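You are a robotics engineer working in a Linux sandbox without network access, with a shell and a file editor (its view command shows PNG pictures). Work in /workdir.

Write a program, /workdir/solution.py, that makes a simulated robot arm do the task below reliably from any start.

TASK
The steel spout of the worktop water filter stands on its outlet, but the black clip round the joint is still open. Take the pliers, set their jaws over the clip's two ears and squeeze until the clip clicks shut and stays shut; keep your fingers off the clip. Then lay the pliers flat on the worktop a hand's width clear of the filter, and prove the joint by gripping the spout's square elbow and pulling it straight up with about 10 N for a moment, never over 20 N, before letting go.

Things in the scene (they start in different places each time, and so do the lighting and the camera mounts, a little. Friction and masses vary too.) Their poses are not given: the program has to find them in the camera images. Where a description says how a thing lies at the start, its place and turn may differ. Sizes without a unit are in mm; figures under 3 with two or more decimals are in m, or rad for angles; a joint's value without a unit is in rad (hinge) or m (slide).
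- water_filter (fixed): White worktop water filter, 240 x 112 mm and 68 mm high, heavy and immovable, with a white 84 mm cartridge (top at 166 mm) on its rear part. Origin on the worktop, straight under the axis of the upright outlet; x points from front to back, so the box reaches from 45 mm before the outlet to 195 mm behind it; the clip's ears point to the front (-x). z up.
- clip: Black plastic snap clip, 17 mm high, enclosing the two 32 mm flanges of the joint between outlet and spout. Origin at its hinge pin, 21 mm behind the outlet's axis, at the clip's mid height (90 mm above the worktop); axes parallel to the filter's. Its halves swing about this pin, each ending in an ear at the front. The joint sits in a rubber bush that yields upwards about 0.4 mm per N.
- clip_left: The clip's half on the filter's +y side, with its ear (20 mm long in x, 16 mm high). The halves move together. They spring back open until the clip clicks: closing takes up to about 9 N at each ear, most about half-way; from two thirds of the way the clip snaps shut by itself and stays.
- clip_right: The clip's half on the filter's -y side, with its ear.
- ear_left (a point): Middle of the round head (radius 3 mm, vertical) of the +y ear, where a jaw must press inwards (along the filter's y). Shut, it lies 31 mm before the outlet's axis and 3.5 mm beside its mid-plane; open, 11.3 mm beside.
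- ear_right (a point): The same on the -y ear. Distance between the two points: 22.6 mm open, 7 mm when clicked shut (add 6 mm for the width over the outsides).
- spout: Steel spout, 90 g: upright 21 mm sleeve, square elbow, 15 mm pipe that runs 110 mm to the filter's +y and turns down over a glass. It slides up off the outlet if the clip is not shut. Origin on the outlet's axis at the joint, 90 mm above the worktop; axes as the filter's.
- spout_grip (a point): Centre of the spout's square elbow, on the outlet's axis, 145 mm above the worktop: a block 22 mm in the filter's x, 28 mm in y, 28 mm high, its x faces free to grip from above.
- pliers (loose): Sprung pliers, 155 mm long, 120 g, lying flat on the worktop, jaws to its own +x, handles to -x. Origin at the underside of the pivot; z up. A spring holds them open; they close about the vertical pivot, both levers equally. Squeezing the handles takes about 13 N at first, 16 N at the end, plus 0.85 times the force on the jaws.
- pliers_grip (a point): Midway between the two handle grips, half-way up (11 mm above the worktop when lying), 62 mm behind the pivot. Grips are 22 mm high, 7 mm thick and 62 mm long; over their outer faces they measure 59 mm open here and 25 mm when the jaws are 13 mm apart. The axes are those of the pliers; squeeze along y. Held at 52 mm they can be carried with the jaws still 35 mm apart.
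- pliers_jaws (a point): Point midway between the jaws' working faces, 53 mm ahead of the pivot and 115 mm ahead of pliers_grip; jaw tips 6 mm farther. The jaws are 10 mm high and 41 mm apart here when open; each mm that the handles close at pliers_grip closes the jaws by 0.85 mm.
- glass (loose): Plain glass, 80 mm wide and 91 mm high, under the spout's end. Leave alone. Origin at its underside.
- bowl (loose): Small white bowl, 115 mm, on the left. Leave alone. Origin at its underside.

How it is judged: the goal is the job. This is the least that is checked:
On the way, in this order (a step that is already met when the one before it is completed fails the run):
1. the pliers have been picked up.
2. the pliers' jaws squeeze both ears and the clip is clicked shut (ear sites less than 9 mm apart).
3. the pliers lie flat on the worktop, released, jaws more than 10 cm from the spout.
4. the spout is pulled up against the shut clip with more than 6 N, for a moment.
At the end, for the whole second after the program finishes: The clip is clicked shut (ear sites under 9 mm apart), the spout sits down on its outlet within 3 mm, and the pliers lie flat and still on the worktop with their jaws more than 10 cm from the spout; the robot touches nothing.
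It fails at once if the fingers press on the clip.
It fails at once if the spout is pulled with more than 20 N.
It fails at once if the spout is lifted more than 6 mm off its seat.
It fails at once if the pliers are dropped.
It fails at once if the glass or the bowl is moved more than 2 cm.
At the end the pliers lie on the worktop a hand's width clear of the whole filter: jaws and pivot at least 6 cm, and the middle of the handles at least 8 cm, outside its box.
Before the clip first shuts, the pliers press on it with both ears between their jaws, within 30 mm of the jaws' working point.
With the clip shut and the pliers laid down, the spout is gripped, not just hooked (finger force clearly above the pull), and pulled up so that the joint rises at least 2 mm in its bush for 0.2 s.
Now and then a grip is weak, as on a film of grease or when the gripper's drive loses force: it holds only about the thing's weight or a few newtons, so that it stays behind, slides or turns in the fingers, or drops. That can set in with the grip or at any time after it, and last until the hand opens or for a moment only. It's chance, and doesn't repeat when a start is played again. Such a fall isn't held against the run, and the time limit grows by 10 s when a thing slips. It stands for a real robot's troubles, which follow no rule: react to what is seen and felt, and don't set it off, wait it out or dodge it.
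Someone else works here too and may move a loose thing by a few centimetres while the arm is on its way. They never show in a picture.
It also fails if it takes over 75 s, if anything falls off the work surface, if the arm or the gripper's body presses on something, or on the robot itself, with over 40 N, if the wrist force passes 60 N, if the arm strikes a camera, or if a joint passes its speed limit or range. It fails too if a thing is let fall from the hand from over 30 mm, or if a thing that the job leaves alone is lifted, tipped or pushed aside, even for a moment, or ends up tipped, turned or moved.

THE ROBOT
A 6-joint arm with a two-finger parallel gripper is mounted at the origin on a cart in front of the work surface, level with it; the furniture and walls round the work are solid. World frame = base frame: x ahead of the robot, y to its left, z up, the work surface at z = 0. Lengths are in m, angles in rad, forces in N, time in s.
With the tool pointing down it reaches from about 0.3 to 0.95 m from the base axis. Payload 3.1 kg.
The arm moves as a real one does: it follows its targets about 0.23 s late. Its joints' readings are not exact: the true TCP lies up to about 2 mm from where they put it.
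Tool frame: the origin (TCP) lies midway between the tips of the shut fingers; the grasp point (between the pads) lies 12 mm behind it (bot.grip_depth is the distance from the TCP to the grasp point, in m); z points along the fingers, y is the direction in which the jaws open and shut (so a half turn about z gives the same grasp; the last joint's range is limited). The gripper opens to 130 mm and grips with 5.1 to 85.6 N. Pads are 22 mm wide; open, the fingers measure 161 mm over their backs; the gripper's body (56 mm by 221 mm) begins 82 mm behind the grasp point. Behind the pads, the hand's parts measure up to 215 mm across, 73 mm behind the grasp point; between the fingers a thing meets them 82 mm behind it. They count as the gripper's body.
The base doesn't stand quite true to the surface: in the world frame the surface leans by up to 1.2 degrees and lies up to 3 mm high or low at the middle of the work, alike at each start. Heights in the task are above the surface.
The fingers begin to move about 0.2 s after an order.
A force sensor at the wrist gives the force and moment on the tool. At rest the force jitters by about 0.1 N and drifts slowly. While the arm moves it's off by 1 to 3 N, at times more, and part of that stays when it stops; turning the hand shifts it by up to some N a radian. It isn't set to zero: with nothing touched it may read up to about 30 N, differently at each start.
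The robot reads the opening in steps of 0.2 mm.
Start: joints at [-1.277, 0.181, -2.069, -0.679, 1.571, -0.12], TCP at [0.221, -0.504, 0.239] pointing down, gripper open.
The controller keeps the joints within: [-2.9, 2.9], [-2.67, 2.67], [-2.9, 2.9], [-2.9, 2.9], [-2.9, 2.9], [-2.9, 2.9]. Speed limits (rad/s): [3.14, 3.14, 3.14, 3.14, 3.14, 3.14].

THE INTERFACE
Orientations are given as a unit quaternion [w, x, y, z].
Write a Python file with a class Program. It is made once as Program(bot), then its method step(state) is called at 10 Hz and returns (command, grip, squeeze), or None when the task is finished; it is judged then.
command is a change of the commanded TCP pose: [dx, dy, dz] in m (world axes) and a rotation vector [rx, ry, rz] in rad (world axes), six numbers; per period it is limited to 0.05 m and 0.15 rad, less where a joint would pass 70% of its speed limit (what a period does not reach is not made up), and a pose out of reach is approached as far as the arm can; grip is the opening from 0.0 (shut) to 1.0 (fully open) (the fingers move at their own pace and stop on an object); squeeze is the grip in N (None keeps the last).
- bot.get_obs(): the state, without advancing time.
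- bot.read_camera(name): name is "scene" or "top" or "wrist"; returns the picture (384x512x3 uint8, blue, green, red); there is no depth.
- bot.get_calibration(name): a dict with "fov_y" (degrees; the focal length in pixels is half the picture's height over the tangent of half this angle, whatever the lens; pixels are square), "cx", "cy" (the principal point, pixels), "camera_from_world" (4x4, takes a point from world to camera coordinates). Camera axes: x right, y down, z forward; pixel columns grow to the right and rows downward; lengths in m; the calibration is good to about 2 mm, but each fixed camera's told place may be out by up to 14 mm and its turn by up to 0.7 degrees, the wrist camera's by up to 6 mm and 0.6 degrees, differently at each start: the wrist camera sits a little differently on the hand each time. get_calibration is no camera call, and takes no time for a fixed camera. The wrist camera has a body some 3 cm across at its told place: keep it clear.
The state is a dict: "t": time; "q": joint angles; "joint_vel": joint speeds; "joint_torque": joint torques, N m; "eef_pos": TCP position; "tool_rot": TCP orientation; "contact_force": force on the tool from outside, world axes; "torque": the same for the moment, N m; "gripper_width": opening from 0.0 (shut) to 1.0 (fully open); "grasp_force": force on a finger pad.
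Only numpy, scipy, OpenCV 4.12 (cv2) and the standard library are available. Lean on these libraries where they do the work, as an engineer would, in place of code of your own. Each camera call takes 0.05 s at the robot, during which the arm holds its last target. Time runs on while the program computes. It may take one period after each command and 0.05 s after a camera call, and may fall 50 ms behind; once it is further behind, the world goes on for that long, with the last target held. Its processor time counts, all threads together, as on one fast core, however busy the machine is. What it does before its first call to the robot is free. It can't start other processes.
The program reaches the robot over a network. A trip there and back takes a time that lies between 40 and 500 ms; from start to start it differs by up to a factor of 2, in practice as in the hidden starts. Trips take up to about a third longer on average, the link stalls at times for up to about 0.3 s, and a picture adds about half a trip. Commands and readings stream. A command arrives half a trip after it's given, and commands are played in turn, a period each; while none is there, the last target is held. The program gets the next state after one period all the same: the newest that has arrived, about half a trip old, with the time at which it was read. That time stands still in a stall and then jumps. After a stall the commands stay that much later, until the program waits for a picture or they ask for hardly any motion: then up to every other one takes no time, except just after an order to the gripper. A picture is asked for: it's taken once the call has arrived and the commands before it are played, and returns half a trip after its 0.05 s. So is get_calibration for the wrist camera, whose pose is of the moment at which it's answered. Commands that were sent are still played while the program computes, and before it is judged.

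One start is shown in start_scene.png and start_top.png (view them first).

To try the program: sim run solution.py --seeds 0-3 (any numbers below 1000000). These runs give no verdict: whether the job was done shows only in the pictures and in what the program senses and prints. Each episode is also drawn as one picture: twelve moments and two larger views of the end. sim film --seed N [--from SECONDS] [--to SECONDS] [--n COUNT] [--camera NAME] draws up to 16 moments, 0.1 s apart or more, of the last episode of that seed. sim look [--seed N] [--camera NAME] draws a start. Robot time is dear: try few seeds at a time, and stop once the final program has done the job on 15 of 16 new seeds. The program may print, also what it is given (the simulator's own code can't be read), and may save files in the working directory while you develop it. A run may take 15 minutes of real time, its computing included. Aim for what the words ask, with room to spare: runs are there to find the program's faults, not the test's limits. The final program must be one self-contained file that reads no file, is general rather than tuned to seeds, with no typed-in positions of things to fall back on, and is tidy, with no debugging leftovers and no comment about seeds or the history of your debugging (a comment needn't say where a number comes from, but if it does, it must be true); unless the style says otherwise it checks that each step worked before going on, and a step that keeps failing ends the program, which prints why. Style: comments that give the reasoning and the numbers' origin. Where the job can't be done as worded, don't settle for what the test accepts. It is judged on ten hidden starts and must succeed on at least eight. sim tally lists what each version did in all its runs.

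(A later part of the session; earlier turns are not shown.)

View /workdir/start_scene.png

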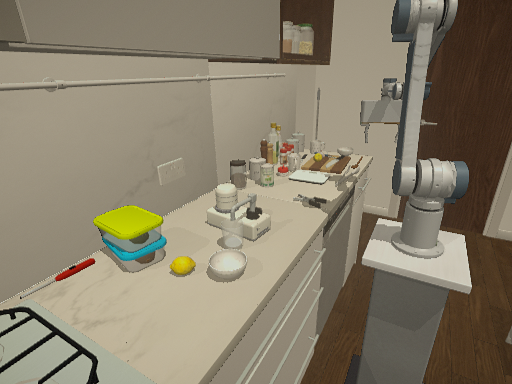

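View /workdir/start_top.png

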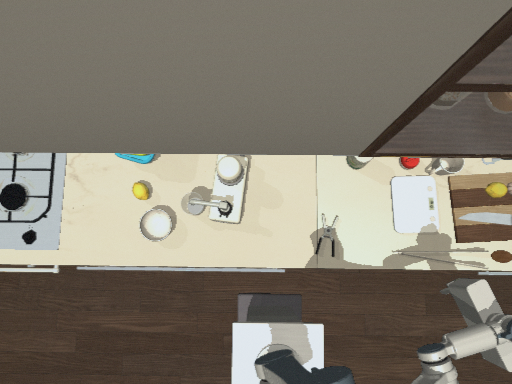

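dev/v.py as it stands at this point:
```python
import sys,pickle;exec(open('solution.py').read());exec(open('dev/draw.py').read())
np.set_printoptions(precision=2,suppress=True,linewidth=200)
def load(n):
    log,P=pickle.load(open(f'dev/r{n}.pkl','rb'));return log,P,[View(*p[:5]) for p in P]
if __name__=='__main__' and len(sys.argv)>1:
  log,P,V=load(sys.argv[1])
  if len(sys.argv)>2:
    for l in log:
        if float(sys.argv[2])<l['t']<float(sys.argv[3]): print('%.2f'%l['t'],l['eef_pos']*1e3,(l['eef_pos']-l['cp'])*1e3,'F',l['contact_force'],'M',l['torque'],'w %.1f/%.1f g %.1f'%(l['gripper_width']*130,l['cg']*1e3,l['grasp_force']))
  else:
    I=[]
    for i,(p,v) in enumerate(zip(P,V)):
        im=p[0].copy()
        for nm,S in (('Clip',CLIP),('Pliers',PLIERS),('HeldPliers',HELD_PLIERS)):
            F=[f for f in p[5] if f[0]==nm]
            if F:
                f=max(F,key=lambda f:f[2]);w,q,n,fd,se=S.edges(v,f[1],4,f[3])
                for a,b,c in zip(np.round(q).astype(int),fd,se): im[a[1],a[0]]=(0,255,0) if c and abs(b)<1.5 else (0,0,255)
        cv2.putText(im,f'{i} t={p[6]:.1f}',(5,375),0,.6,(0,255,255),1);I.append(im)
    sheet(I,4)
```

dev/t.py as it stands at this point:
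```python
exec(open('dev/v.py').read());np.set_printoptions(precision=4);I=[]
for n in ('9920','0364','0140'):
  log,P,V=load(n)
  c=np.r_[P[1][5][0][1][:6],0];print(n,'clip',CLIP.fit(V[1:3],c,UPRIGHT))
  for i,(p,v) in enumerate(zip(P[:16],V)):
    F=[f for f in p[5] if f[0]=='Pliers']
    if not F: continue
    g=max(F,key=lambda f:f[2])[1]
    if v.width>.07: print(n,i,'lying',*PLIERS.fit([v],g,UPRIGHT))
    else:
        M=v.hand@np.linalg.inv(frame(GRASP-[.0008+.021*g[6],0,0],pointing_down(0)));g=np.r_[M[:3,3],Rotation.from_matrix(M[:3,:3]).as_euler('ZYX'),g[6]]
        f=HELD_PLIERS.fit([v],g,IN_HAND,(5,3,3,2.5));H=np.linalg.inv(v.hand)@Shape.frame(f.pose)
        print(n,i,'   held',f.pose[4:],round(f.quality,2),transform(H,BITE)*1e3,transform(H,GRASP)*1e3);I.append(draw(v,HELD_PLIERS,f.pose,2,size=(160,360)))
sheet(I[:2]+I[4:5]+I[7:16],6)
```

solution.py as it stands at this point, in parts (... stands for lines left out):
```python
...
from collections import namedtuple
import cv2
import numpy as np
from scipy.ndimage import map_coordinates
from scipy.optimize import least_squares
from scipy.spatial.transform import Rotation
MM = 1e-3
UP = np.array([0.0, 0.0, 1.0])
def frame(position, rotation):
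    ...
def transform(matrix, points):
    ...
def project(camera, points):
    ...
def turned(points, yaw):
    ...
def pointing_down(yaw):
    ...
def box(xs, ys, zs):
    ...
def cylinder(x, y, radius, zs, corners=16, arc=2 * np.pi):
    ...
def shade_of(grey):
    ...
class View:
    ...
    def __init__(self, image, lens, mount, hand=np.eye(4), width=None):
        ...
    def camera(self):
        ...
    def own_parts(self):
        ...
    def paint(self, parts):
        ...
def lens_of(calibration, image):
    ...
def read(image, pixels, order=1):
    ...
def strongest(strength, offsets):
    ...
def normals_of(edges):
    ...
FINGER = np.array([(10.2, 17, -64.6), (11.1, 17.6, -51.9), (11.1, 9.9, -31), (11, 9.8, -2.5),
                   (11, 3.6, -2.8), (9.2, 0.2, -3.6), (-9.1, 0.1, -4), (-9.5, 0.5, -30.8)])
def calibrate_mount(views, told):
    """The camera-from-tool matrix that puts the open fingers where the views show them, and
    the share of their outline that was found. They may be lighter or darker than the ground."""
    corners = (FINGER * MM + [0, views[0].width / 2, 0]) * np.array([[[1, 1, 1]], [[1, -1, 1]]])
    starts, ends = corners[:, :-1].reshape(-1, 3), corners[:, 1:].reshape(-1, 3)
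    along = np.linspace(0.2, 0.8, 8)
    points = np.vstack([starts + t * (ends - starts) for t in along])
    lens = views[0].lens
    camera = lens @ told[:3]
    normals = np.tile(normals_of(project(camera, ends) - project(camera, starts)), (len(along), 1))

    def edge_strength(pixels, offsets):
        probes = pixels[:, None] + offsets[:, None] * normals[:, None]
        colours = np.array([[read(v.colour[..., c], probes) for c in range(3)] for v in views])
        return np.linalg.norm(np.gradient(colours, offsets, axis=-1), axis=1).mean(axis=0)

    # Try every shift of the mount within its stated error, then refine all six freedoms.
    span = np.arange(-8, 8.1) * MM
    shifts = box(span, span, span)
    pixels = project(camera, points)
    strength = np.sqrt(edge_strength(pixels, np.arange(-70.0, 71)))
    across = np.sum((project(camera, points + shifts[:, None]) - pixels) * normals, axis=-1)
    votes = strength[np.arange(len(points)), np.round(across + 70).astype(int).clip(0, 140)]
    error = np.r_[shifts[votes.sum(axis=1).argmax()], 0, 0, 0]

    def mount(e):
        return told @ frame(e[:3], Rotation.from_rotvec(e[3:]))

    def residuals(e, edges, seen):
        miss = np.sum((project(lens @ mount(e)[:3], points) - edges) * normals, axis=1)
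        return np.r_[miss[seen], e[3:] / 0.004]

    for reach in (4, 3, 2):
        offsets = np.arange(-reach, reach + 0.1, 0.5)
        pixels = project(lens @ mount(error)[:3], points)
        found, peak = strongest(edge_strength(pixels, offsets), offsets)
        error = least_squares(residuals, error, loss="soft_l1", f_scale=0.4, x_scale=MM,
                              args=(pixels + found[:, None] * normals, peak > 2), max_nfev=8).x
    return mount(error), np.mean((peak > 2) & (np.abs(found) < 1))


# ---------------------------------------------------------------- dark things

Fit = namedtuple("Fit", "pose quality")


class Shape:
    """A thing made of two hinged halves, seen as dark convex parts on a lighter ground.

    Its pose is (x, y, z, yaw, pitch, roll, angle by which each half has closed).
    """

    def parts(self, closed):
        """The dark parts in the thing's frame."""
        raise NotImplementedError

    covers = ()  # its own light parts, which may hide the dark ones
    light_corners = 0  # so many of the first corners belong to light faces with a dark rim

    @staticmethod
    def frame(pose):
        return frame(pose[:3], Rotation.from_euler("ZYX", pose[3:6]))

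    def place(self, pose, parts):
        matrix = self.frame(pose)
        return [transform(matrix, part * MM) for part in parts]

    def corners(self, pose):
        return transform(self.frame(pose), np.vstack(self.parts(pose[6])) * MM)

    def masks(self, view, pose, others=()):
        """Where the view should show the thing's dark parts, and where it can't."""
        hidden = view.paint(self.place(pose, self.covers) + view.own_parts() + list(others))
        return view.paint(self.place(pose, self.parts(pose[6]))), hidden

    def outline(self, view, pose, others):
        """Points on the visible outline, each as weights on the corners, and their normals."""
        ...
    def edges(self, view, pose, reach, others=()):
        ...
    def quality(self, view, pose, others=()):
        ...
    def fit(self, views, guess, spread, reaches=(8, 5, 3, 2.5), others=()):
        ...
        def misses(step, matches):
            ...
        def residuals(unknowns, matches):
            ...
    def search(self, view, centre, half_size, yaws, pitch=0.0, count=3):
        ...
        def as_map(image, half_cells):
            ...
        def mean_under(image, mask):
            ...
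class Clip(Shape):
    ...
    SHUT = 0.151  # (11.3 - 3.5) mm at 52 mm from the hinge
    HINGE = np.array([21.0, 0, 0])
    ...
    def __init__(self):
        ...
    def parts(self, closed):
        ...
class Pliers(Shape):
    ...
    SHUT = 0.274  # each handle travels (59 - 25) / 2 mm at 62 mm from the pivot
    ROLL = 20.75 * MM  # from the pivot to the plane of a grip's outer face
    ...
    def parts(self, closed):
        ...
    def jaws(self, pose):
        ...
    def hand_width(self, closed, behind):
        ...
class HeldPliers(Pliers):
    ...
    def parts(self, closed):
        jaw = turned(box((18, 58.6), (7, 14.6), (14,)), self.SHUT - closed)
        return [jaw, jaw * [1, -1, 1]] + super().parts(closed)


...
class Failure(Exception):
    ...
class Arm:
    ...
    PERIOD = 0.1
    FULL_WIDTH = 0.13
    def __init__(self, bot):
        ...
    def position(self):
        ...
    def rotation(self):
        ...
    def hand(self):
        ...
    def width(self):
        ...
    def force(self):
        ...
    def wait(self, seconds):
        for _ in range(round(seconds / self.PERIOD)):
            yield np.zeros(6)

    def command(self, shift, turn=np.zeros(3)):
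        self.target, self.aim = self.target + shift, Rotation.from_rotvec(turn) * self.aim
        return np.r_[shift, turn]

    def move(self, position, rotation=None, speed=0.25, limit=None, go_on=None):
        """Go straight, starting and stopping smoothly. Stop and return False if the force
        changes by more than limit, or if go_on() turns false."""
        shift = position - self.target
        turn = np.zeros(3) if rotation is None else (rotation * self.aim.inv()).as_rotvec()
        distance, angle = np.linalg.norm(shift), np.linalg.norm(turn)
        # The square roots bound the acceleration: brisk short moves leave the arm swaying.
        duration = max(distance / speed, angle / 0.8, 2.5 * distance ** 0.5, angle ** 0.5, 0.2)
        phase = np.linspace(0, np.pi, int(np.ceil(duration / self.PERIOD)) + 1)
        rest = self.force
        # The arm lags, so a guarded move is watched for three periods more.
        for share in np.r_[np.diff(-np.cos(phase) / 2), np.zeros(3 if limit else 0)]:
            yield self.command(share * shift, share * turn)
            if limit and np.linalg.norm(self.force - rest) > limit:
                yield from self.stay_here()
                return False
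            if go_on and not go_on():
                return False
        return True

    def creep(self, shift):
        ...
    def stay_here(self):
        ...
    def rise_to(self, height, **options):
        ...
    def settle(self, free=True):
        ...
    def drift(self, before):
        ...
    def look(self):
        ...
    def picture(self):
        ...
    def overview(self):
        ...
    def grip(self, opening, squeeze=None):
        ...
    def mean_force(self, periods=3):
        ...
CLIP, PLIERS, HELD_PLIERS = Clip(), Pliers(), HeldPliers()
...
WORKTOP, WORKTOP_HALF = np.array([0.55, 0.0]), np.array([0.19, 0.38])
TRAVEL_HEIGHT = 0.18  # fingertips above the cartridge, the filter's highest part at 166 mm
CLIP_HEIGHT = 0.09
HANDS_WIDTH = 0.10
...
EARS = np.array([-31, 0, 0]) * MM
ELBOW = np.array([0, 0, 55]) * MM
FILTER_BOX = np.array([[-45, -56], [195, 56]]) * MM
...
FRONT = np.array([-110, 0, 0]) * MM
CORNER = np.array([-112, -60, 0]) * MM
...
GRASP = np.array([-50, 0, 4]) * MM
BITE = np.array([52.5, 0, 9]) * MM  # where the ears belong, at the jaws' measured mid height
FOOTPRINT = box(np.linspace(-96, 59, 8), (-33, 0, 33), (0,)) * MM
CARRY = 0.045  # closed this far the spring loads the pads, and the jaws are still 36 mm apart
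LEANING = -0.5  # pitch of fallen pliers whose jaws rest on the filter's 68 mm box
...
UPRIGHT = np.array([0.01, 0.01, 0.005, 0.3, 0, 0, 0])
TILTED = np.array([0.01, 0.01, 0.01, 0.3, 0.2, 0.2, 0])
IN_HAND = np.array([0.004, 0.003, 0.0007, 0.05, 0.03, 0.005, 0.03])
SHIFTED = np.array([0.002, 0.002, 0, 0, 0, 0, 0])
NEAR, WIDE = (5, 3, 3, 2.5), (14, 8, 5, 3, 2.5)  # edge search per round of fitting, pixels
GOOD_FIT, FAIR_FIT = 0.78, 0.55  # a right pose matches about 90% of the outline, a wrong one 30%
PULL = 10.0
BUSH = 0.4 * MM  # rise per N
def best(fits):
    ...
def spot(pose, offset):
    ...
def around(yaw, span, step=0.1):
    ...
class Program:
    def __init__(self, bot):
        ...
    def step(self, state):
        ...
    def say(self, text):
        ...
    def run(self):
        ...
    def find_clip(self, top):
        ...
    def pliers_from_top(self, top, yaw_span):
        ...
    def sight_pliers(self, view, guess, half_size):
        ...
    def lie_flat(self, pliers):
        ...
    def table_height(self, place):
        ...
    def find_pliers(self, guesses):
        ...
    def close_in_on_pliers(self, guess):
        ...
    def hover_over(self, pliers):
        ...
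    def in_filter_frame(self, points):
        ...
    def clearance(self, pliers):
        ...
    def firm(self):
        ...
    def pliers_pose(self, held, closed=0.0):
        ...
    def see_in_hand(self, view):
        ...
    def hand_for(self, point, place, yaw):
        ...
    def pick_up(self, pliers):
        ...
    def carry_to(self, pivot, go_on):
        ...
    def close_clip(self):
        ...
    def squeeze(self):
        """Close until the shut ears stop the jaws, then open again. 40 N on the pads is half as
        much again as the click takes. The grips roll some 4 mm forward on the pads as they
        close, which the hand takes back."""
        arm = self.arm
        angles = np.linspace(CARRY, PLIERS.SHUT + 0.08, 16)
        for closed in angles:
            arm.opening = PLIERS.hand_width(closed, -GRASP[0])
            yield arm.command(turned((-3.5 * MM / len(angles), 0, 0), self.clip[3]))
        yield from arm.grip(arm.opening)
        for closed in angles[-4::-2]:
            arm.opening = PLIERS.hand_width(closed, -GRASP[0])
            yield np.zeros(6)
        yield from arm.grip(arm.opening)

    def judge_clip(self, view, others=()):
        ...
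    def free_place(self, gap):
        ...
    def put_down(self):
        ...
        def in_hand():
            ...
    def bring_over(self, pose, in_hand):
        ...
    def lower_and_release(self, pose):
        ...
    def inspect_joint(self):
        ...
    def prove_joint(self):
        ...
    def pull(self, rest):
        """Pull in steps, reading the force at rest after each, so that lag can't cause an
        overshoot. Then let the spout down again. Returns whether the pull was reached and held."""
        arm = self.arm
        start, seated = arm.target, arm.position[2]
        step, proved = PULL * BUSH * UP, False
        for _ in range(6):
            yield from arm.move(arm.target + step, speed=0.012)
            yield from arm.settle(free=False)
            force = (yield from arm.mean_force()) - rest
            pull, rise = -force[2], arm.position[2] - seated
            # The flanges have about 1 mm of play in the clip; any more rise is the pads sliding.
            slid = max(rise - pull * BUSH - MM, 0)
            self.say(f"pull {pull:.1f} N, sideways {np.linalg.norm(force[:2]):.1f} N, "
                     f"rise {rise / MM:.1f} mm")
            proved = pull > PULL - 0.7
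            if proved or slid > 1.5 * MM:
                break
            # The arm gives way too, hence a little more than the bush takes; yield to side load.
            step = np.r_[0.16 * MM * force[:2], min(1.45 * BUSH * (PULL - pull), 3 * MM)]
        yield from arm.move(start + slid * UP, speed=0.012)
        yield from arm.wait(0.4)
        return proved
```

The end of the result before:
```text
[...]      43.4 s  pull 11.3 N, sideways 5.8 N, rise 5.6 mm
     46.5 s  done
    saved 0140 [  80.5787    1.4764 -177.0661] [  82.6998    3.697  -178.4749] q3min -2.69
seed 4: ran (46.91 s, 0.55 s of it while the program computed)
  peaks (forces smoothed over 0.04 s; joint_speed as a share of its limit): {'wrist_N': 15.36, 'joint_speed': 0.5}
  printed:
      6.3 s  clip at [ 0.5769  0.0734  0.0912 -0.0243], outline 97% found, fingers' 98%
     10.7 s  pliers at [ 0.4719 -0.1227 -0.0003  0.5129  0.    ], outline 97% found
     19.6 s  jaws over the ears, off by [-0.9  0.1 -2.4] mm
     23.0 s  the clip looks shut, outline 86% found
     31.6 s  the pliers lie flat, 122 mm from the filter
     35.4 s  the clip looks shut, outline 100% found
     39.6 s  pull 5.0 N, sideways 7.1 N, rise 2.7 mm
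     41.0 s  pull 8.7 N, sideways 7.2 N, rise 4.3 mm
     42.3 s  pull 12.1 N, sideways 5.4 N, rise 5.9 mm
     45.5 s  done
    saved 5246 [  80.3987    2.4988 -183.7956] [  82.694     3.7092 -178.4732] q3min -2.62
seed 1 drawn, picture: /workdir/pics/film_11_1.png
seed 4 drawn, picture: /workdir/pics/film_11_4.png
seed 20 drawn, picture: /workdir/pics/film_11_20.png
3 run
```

```bash
cd /workdir; cat > dev/t2.py <<'E'
exec(open('dev/d0.py').read());exec(open('solution.py').read())
V=[View(p[1],K,C,TT(p[3]),p[3]['gripper_width']*.13) for p in pics];vs=[V[i] for i in [0,1,2,3,4,5,7,8,9,27]]
class H(HeldPliers):
    def __init__(s,d): s.d=d
    def parts(s,c):
        d=s.d;jaw=turned(box((18,d[0]),d[1:3],d[3:4]),s.SHUT-c);return [jaw,jaw*[1,-1,1]]+Pliers.parts(s,c)
F=PLIERS.fit(vs,np.array([.573,-.2297,-.003,-.02,0,0,0]),UPRIGHT);print(F)
ps=[PLIERS.fit([v],F.pose,[.001,.001,0,.02,0,0,0]).pose for v in vs];d=np.array([58.6,7,14.6,14])
for it in range(5):
    E=[H(d).edges(v,p,3) for v,p in zip(vs,ps)]
    d=least_squares(lambda d:np.concatenate([(((w@project(v.camera,H(d).corners(po))-p)*n).sum(1)-fd)[se] for v,po,(w,p,n,fd,se) in zip(vs,ps,E)]),d,loss='soft_l1',f_scale=.4).x;print(d)
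E
python3 dev/t2.py; python3 dev/v.py 5246 10.7 14 | awk 'NR%2'; echo; python3 dev/v.py 5246 19.6 23|awk 'NR%2'; echo; python3 dev/v.py 5246 27.4 30.5|awk 'NR%2';python3 dev/v.py 5246
```

View /workdir/pics/m.png

```text
Fit(pose=array([ 0.5729, -0.2297, -0.0033, -0.0265,  0.    ,  0.    ,  0.    ]), quality=np.float64(0.9473684210526315))
[58.0327  7.0859 14.4687 13.7808]
[58.0033  7.0752 14.4673 13.795 ]
[58.0016  7.0748 14.4666 13.7927]
[58.0015  7.075  14.4666 13.7932]
[58.0015  7.0751 14.4666 13.7934]
10.88 [ 427.17 -148.89   31.36] [-0.3  -0.24  3.53] F [-5.12 -0.64 -1.27] M [ 0.01  0.14 -0.05] w 79.9/80.0 g 0.0
11.08 [ 427.23 -148.92   30.59] [-0.61 -0.85 11.5 ] F [-4.9  -0.62 -0.95] M [-0.02  0.14 -0.05] w 79.9/80.0 g 0.0
11.28 [ 427.46 -148.58   25.83] [-0.77 -1.09 15.47] F [-4.99 -0.72 -1.16] M [ 0.    0.14 -0.05] w 79.9/80.0 g 0.0
11.48 [ 427.73 -148.01   17.56] [-0.66 -0.75 10.82] F [-4.44 -0.32 -2.01] M [ 0.01  0.14 -0.04] w 79.9/80.0 g 0.0
11.68 [ 427.97 -147.5    10.24] [-0.41 -0.24  3.49] F [-4.63 -0.63 -1.69] M [ 0.01  0.13 -0.04] w 79.9/80.0 g 0.0
11.88 [ 428.17 -147.32    7.33] [-0.22 -0.06  1.08] F [-4.95 -0.67 -1.31] M [ 0.01  0.13 -0.04] w 79.9/80.0 g 0.0
12.08 [ 428.27 -147.31    6.75] [-0.11 -0.06  1.51] F [-4.55 -0.67 -1.44] M [ 0.    0.13 -0.04] w 79.9/80.0 g 0.0
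12.28 [ 428.25 -147.29    5.98] [-0.14 -0.04  1.74] F [-4.68 -0.52 -1.44] M [ 0.01  0.13 -0.04] w 79.9/80.0 g 0.0
12.48 [ 428.23 -147.28    4.99] [-0.16 -0.03  1.25] F [-4.77 -0.43 -1.5 ] M [ 0.01  0.13 -0.04] w 79.9/64.0 g 0.0
12.68 [ 428.22 -147.28    4.04] [-0.17 -0.02  0.3 ] F [-4.55 -0.5  -1.39] M [ 0.01  0.13 -0.05] w 79.9/64.0 g 0.0
12.88 [ 428.21 -147.28    3.68] [-0.17 -0.02 -0.06] F [-4.73 -0.57 -1.33] M [-0.    0.14 -0.05] w 65.3/52.9 g 0.0
13.08 [ 428.22 -147.28    3.63] [-0.16 -0.02 -0.11] F [-4.86 -0.53 -1.29] M [ 0.    0.14 -0.05] w 64.1/52.9 g 0.0
13.28 [ 428.15 -147.43    3.62] [-0.23 -0.17 -0.12] F [-4.79 -0.46 -0.78] M [-0.01  0.14 -0.05] w 53.9/52.9 g 13.8
13.48 [ 428.14 -147.45    3.64] [-0.24 -0.19 -3.77] F [-4.81 -0.51 -0.92] M [-0.01  0.13 -0.03] w 53.3/52.9 g 13.8
13.68 [ 428.13 -147.46    3.64] [ -0.25  -0.2  -21.44] F [-4.68 -0.41 -1.71] M [-0.01  0.11 -0.05] w 53.3/52.9 g 13.7
13.88 [ 427.25 -146.9    10.88] [ -1.13   0.36 -17.86] F [-4.79 -0.49 -3.37] M [ 0.    0.15 -0.05] w 53.3/52.9 g 13.5

19.69 [441.53  76.63  86.11] [ 0.27 -0.06 -0.12] F [-5.2  -0.79 -2.64] M [ 0.    0.16 -0.03] w 53.3/50.3 g 13.5
19.89 [441.52  76.64  86.09] [ 0.7  -0.06 -0.14] F [-5.24 -0.62 -2.59] M [ 0.01  0.15 -0.02] w 53.3/45.2 g 13.5
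20.09 [441.52  76.63  86.09] [ 1.13 -0.08 -0.13] F [-5.21 -0.75 -2.67] M [ 0.01  0.15 -0.03] w 49.1/40.6 g 13.8
20.29 [441.27  76.63  85.99] [ 1.32 -0.09 -0.24] F [-4.97 -0.78 -2.56] M [-0.01  0.13 -0.03] w 44.1/37.5 g 14.3
20.49 [440.09  76.43  85.57] [ 0.58 -0.3  -0.66] F [-5.29 -0.58 -2.51] M [-0.01  0.2  -0.04] w 40.3/34.4 g 18.0
20.69 [439.36  76.45  85.36] [ 0.29 -0.29 -0.87] F [-6.   -0.73 -2.5 ] M [-0.    0.33 -0.05] w 37.2/31.3 g 23.9
20.89 [438.37  76.51  85.29] [-0.26 -0.24 -0.94] F [-8.92 -0.9  -2.44] M [-0.04  0.92 -0.05] w 34.2/28.3 g 27.0
21.09 [439.22  76.55  86.23] [ 1.03 -0.21  0.  ] F [-5.04 -0.65 -2.41] M [-0.    0.12 -0.03] w 31.0/25.3 g 19.7
21.29 [438.8   76.72  86.3 ] [ 0.6  -0.04  0.07] F [-5.42 -0.85 -2.36] M [-0.03  0.15 -0.05] w 27.9/25.3 g 20.1
21.49 [438.29  76.42  86.19] [ 0.1  -0.34 -0.04] F [-5.19 -0.56 -2.52] M [-0.01  0.14 -0.03] w 26.0/25.3 g 23.4
21.69 [438.26  76.46  86.21] [ 0.06 -0.3  -0.02] F [-4.7  -0.64 -2.48] M [-0.02  0.04 -0.04] w 25.8/29.8 g 23.4
21.89 [438.24  76.46  86.21] [ 0.05 -0.3  -0.02] F [-4.27 -0.63 -2.6 ] M [-0.02 -0.03 -0.04] w 25.8/35.9 g 23.3
22.09 [437.96  76.98  86.08] [-0.24  0.22 -0.15] F [-4.93 -0.75 -2.73] M [-0.01  0.15 -0.03] w 31.8/42.7 g 19.6
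22.29 [437.91  77.1   86.06] [-0.28  0.33 -0.17] F [-4.98 -0.64 -2.61] M [ 0.    0.15 -0.03] w 37.9/52.9 g 18.7
22.49 [437.93  77.13  86.09] [-0.27  0.37 -0.14] F [-5.08 -0.52 -2.45] M [-0.    0.15 -0.03] w 45.6/52.9 g 14.0
22.69 [437.92  77.15  86.07] [-0.28  0.39 -0.16] F [-5.02 -0.58 -2.67] M [-0.    0.15 -0.03] w 53.0/52.9 g 13.5
22.89 [437.92  77.15  86.08] [ 1.75  0.34 -0.15] F [-5.   -0.67 -2.54] M [-0.    0.15 -0.03] w 53.3/52.9 g 13.5

27.46 [ 438.78 -133.37   84.43] [ 0.88 -0.53 39.19] F [-5.33 -0.78 -2.56] M [-0.01  0.16 -0.02] w 53.3/52.9 g 13.5
27.66 [ 438.75 -133.35   65.45] [ 0.85 -0.51 42.63] F [-5.7  -1.14 -2.  ] M [-0.01  0.15 -0.02] w 53.3/52.9 g 13.5
27.86 [ 438.74 -133.34   42.26] [ 0.84 -0.5  32.76] F [-4.82 -1.03 -2.03] M [-0.01  0.15 -0.02] w 53.3/52.9 g 13.5
28.06 [ 438.48 -133.22   21.92] [ 0.58 -0.38 14.19] F [-5.45 -0.05 -3.35] M [ 0.01  0.15 -0.03] w 53.3/52.9 g 13.5
28.26 [ 438.07 -133.04   10.9 ] [ 0.17 -0.2   3.18] F [-5.17 -0.84 -3.07] M [ 0.    0.14 -0.02] w 53.3/52.9 g 13.5
28.46 [ 437.95 -133.      8.3 ] [ 0.05 -0.16  1.57] F [-5.   -0.98 -2.44] M [-0.01  0.15 -0.03] w 53.3/52.9 g 13.5
28.66 [ 437.86 -132.96    7.52] [-0.04 -0.12  1.8 ] F [-5.16 -0.89 -2.25] M [-0.01  0.15 -0.03] w 53.3/52.9 g 13.5
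28.86 [ 437.77 -132.9     6.51] [-0.13 -0.06  1.78] F [-5.09 -0.78 -2.54] M [-0.01  0.15 -0.03] w 53.3/52.9 g 13.5
29.06 [ 437.73 -132.9     5.48] [-0.17 -0.06  1.76] F [-4.97 -0.65 -2.54] M [ 0.    0.14 -0.03] w 53.3/52.9 g 13.5
29.26 [ 437.72 -132.89    4.47] [-0.18 -0.05  1.75] F [-5.23 -0.76 -2.93] M [-0.    0.15 -0.03] w 53.3/52.9 g 13.5
29.46 [ 437.73 -132.95    3.76] [0. 0. 0.] F [-8.19  0.72  4.5 ] M [ 0.31  0.86 -0.03] w 53.3/52.9 g 13.5
29.66 [ 437.79 -132.97    3.65] [ 0.05 -0.01 -0.11] F [-11.48   1.99  11.88] M [ 0.64  1.56 -0.03] w 53.3/62.0 g 13.5
29.86 [ 437.99 -133.46    3.75] [ 0.26 -0.51 -0.02] F [-2.5  -2.49  5.08] M [-0.22 -0.26 -0.03] w 57.5/80.0 g 11.4
30.06 [ 437.3  -132.62    3.05] [-0.43  0.33 -0.71] F [-5.27 -0.74 -1.68] M [ 0.    0.15 -0.02] w 62.0/80.0 g 0.0
30.26 [ 437.11 -132.46    3.02] [-0.63  0.49 -0.74] F [-4.94 -0.58 -1.57] M [-0.01  0.14 -0.03] w 78.3/80.0 g 0.0
30.46 [ 437.15 -132.6     3.36] [-0.6   0.34 -3.27] F [-4.96 -0.58 -1.69] M [-0.    0.13 -0.03] w 79.9/80.0 g 0.0
```

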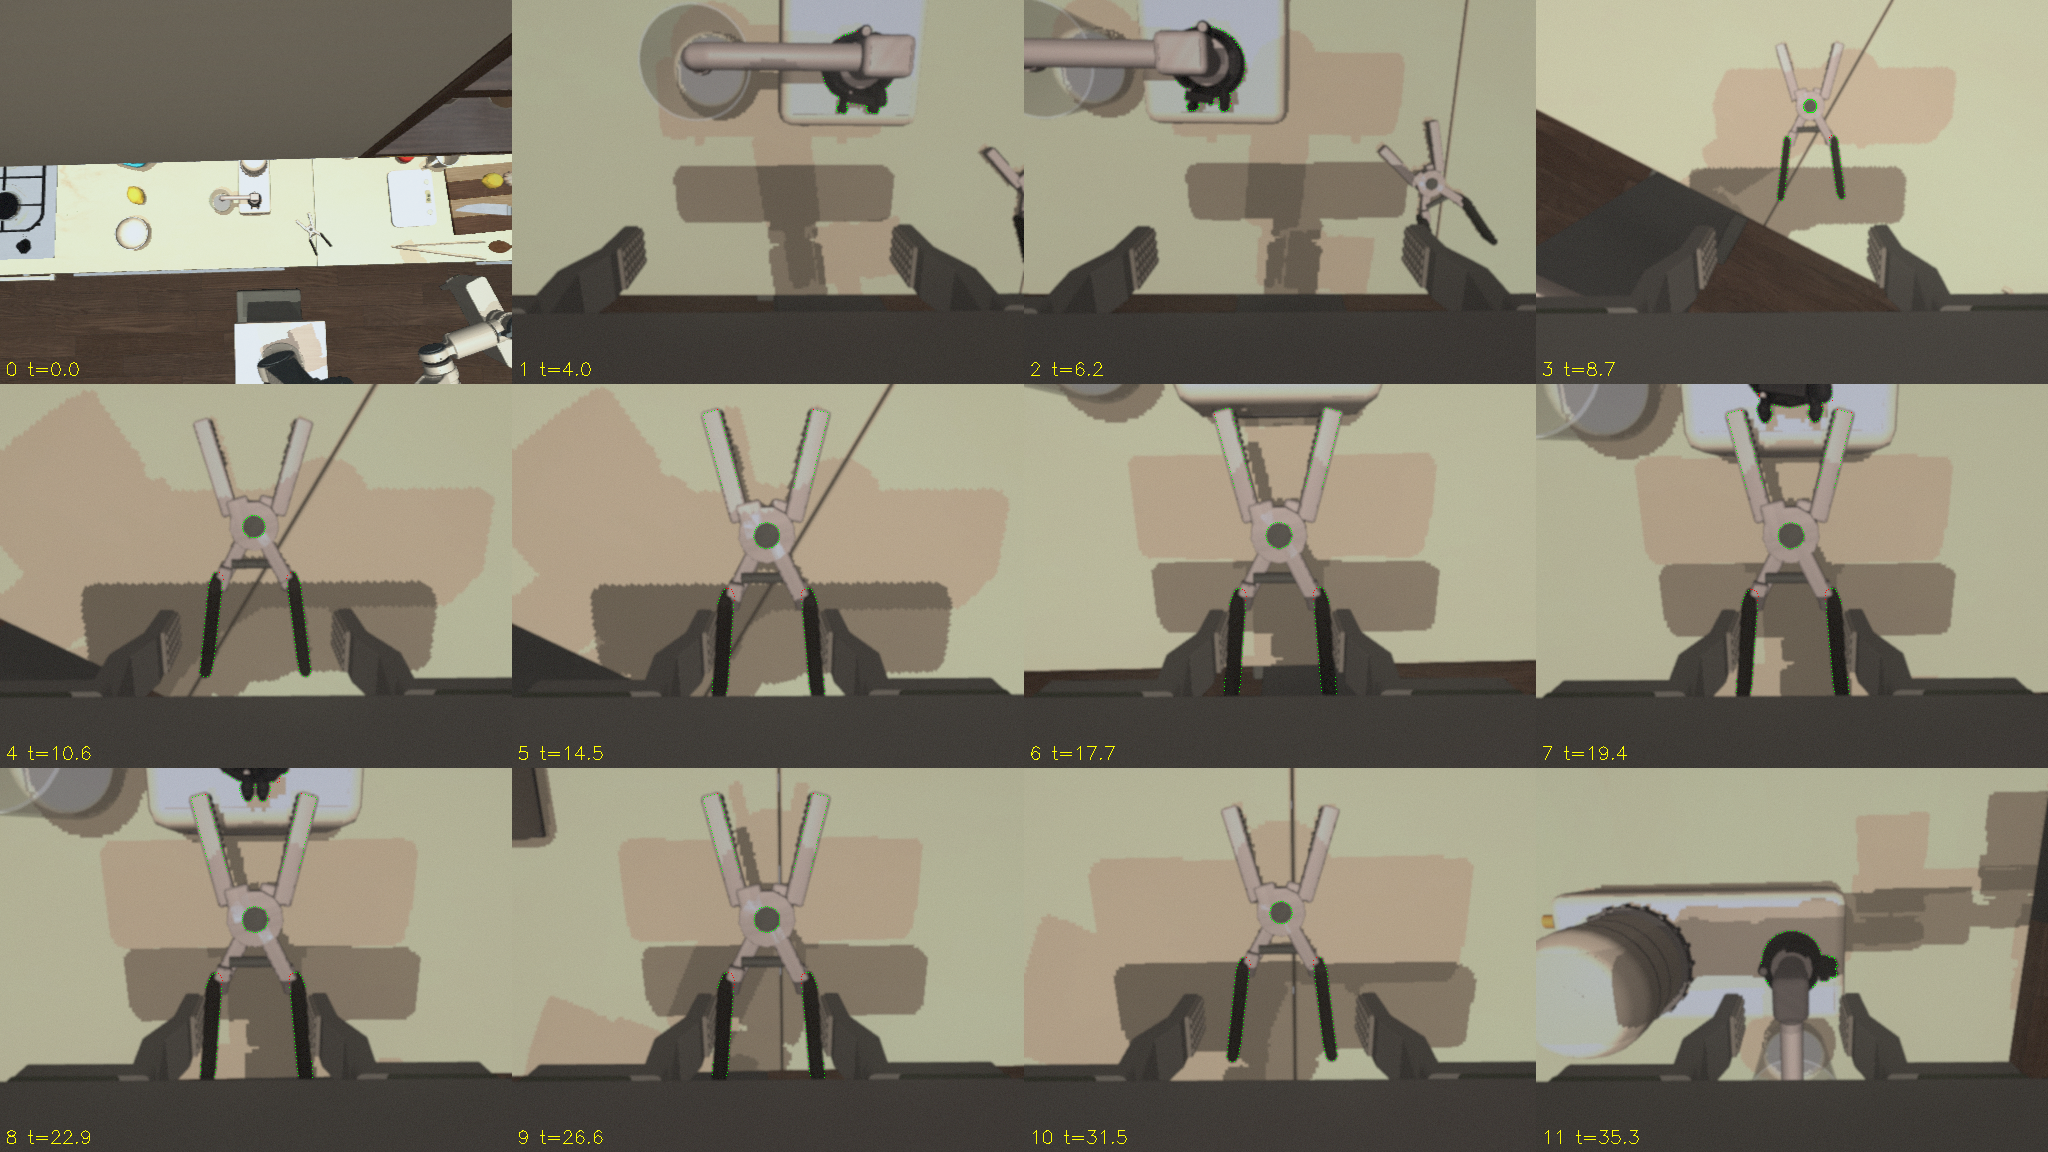

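```bash
cd /workdir; python3 - <<'E'
exec(open('dev/ed.py').read())
rep("box((18, 58.6), (7, 14.6), (14,))","box((18, 58), (7.1, 14.5), (13.8,))")
rep("PLIERS.SHUT + 0.08, 16)","PLIERS.SHUT + 0.11, 18)")
rep("proved = pull > PULL - 0.7","proved = pull > PULL - 1")
span("            # The arm gives way too","        yield from arm.move(start + slid",'''            # The joints' friction makes a side load. Yielding to it frees some more pull too.
            step = (PULL - pull) * np.r_[0.03 * MM * force[:2], 1.1 * BUSH]
''')
rep("        shift = position - self.target\n","        shift = self.within_reach(position) - self.target\n")
rep("    def move(self",'''    @staticmethod
    def within_reach(position):
        """Raise a place that is so near the base that the elbow would meet its stop.

        Link lengths fitted to the arm's readings: with the tool down, joint 4 is 190 mm nearer
        than the TCP and 4 mm more above the shoulder, and must stay 155 mm from it.
        """
        out = np.sqrt(position[:2] @ position[:2] - 0.066 ** 2) - 0.19
        if out >= 0.162:
            return position
        return np.r_[position[:2], max(position[2], np.sqrt(0.162 ** 2 - out ** 2) - 0.004)]

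    def move(self''')
save()
E
python3 dev/t.py | grep held | cut -c1-90
cat > dev/inj <<'E'
cd /workdir; cat solution.py dev/tail.py - > dev/injected.py <<X
_Q=Program
class Program(_Q):
    faults=[list(f)+[None] for f in $2]
    def __getattribute__(s,n):
        for f in Program.faults:
            if f[0]==n and f[4] is None: f[4]=_T[0]+f[1]
        return object.__getattribute__(s,n)
    def step(s,st):
        r=_Q.step(s,st)
        if r is None: return r
        c,g,q=r
        for f in s.faults:
            if f[4] is not None and f[4]<st['t']<f[4]+f[3]:
                if len(f)==5: f.append(1);print('INJECT',f,st['t'])
                if g*130>(61 if f[0]!='pull' else 40): f[3]=0
                elif f[2]=='weak': q=5.1
                else: g=f[2]/130
        return c,g,q
X
sim run dev/injected.py --seeds $1
E
chmod +x dev/inj
dev/inj 5 "[('close_clip',1.5,'weak',99),('pull',0.5,'weak',99)]"; dev/inj 7 "[('squeeze',0.1,64,.7)]"; dev/inj 12 "[('bring_over',2,64,.7)]"
```

```text
9920 5    held [0.0034 0.0045 0.0401] 0.92 [104.1038  -0.3797  -4.6703] [ 1.5878 -0.0903 -
9920 6    held [0.0082 0.0036 0.0398] 0.91 [104.0256  -0.2738  -4.0168] [ 1.4892 -0.0757  
9920 7    held [0.0052 0.0029 0.039 ] 0.92 [103.9934  -0.254   -4.2801] [ 1.4689 -0.0574  
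9920 8    held [0.0125 0.0031 0.0394] 0.92 [103.9844  -0.3076  -3.4083] [ 1.4302 -0.0722  
9920 9    held [-0.0014  0.0081  0.2596] 0.9 [108.793   -0.3548  -5.6827] [ 6.298  -0.0161
9920 10    held [0.0089 0.0076 0.0951] 0.91 [105.443   -0.2991  -4.0011] [ 2.9044 -0.0619 
9920 11    held [0.0069 0.0046 0.0957] 0.92 [105.5095  -0.3318  -4.1892] [ 2.9771 -0.0949 
0364 5    held [0.0071 0.0027 0.04  ] 0.9 [104.1462  -0.3198  -4.1798] [ 1.6141 -0.1621  0
0364 6    held [0.0047 0.0022 0.0418] 0.9 [104.5745  -0.2691  -5.9435] [ 2.0528 -0.115  -1
0364 7    held [0.0045 0.0022 0.04  ] 0.9 [104.3026  -0.1777  -5.1866] [ 1.7809 -0.0853 -0
0364 8    held [0.0137 0.0078 0.0387] 0.9 [104.0205  -0.2416  -3.8083] [ 1.4635 -0.1102 -0
0364 9    held [0.0126 0.0039 0.0399] 0.9 [104.1105  -0.2986  -4.1283] [ 1.5558 -0.1393 -0
seed 5: ran (60.43 s, 0.84 s of it while the program computed)
  peaks (forces smoothed over 0.04 s; joint_speed as a share of its limit): {'wrist_N': 33.79, 'joint_speed': 0.49}
  printed:
      6.1 s  clip at [ 0.6632 -0.0023  0.0908 -0.1388], outline 96% found, fingers' 100%
      9.9 s  pliers at [ 0.5464 -0.1137  0.0002 -0.2624  0.    ], outline 95% found
    INJECT ['close_clip', 1.5, 'weak', 99, 15.1583, 1] 15.1833
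     15.3 s  the grip gave way
     16.0 s  the pliers don't sit properly in the hand
     30.5 s  jaws over the ears, off by [-0.2  0.3 -1.9] mm
     34.3 s  the clip looks shut, outline 88% found
     42.4 s  the pliers lie flat, 120 mm from the filter
     46.2 s  the clip looks shut, outline 97% found
    INJECT ['pull', 0.5, 'weak', 99, 49.3833, 1] 49.4833
     50.4 s  pull 3.1 N, sideways 5.8 N, rise 2.2 mm
     51.8 s  pull 7.0 N, sideways 5.5 N, rise 3.7 mm
     53.1 s  pull 8.4 N, sideways 5.3 N, rise 4.3 mm
     54.4 s  pull 8.9 N, sideways 5.2 N, rise 4.7 mm
     55.8 s  pull 9.5 N, sideways 5.2 N, rise 4.9 mm
     59.1 s  done
    saved 4787 [  77.7696    0.6944 -181.4836] [  82.7122    3.6973 -178.4486] q3min -2.53
seed 5 drawn, picture: /workdir/pics/film_12_5.png
1 run
seed 7: stopped at 75.00 s: out of time (75.0 s, 1.43 s of it while the program computed)
  peaks (forces smoothed over 0.04 s; joint_speed as a share of its limit): {'wrist_N': 15.64, 'joint_speed': 0.5}
  printed:
      5.8 s  clip at [ 0.5871 -0.0595  0.0896  0.0008], outline 99% found, fingers' 99%
     10.0 s  pliers at [ 0.5708 -0.2453 -0.0022 -0.4514  0.    ], outline 96% found
     19.2 s  jaws over the ears, off by [-0.8  0.2 -1.9] mm
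    INJECT ['squeeze', 0.1, 64, 0.7, 19.200000000000003, 1] 19.35
     23.0 s  the pliers don't sit properly in the hand
     23.0 s  the clip looks open, outline 89% found
     23.6 s  the pliers are not in the hand
     28.1 s  pliers at [ 0.4987 -0.0601  0.0397 -0.0013 -0.4473], outline 90% found
     32.3 s  the pliers don't sit properly in the hand
     35.8 s  the pliers don't sit properly in the hand
     50.4 s  jaws over the ears, off by [-0.8  0.1 -1.8] mm
     54.2 s  the clip looks shut, outline 76% found
     62.9 s  the pliers lie flat, 122 mm from the filter
     66.8 s  the clip looks shut, outline 100% found
     70.9 s  pull 4.4 N, sideways 7.8 N, rise 2.5 mm
     72.3 s  pull 7.2 N, sideways 6.6 N, rise 3.7 mm
    saved 0076 [  81.4664    4.2473 -177.6777] [  82.6957    3.7058 -178.4968] q3min -2.61
     73.6 s  pull 8.9 N, sideways 6.2 N, rise 4.3 mm
     75.0 s  pull 9.6 N, sideways 6.3 N, rise 4.6 mm
seed 7 drawn, picture: /workdir/pics/film_13_7.png
1 run
seed 12: ran (70.55 s, 1.52 s of it while the program computed)
  peaks (forces smoothed over 0.04 s; joint_speed as a share of its limit): {'wrist_N': 3.42, 'joint_speed': 0.53}
  printed:
      6.1 s  clip at [ 0.5084  0.0508  0.0912 -0.1984], outline 95% found, fingers' 91%
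     10.6 s  pliers at [ 0.6405 -0.1732 -0.0018  0.3373  0.    ], outline 96% found
     20.1 s  jaws over the ears, off by [-0.5  0.4 -1.7] mm
     23.8 s  the clip looks shut, outline 88% found
    INJECT ['bring_over', 2, 64, 0.7, 25.7, 1] 25.75
     27.8 s  the pliers don't sit properly in the hand
     27.8 s  the pliers are not in the hand
     32.8 s  pliers at [ 0.4013 -0.037   0.002  -0.2564  0.    ], outline 95% found
     35.0 s  the grip on the pliers is weak
     35.4 s  the pliers are not in the hand
     40.0 s  pliers at [ 0.4015 -0.0371  0.0021 -0.2571  0.    ], outline 94% found
     42.1 s  the grip on the pliers is weak
     42.5 s  the pliers are not in the hand
     47.2 s  pliers at [ 0.4015 -0.0372  0.0023 -0.2574  0.    ], outline 94% found
     49.4 s  the grip on the pliers is weak
     49.8 s  the pliers are not in the hand
     54.4 s  pliers at [ 0.4015 -0.0371  0.0021 -0.2567  0.    ], outline 95% found
     56.6 s  the grip on the pliers is weak
     57.0 s  the pliers are not in the hand
     61.6 s  pliers at [ 0.4015 -0.0372  0.0023 -0.2575  0.    ], outline 95% found
     63.9 s  the grip on the pliers is weak
     64.3 s  the pliers are not in the hand
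     69.1 s  pliers at [ 0.4015 -0.0371  0.0023 -0.257   0.    ], outline 95% found
     69.1 s  giving up: the pliers can't be laid clear
    saved 0722 [  79.6576    2.316  -174.9233] [  82.7093    3.6989 -178.4759] q3min -2.88
seed 12 drawn, picture: /workdir/pics/film_14_12.png
1 run
```

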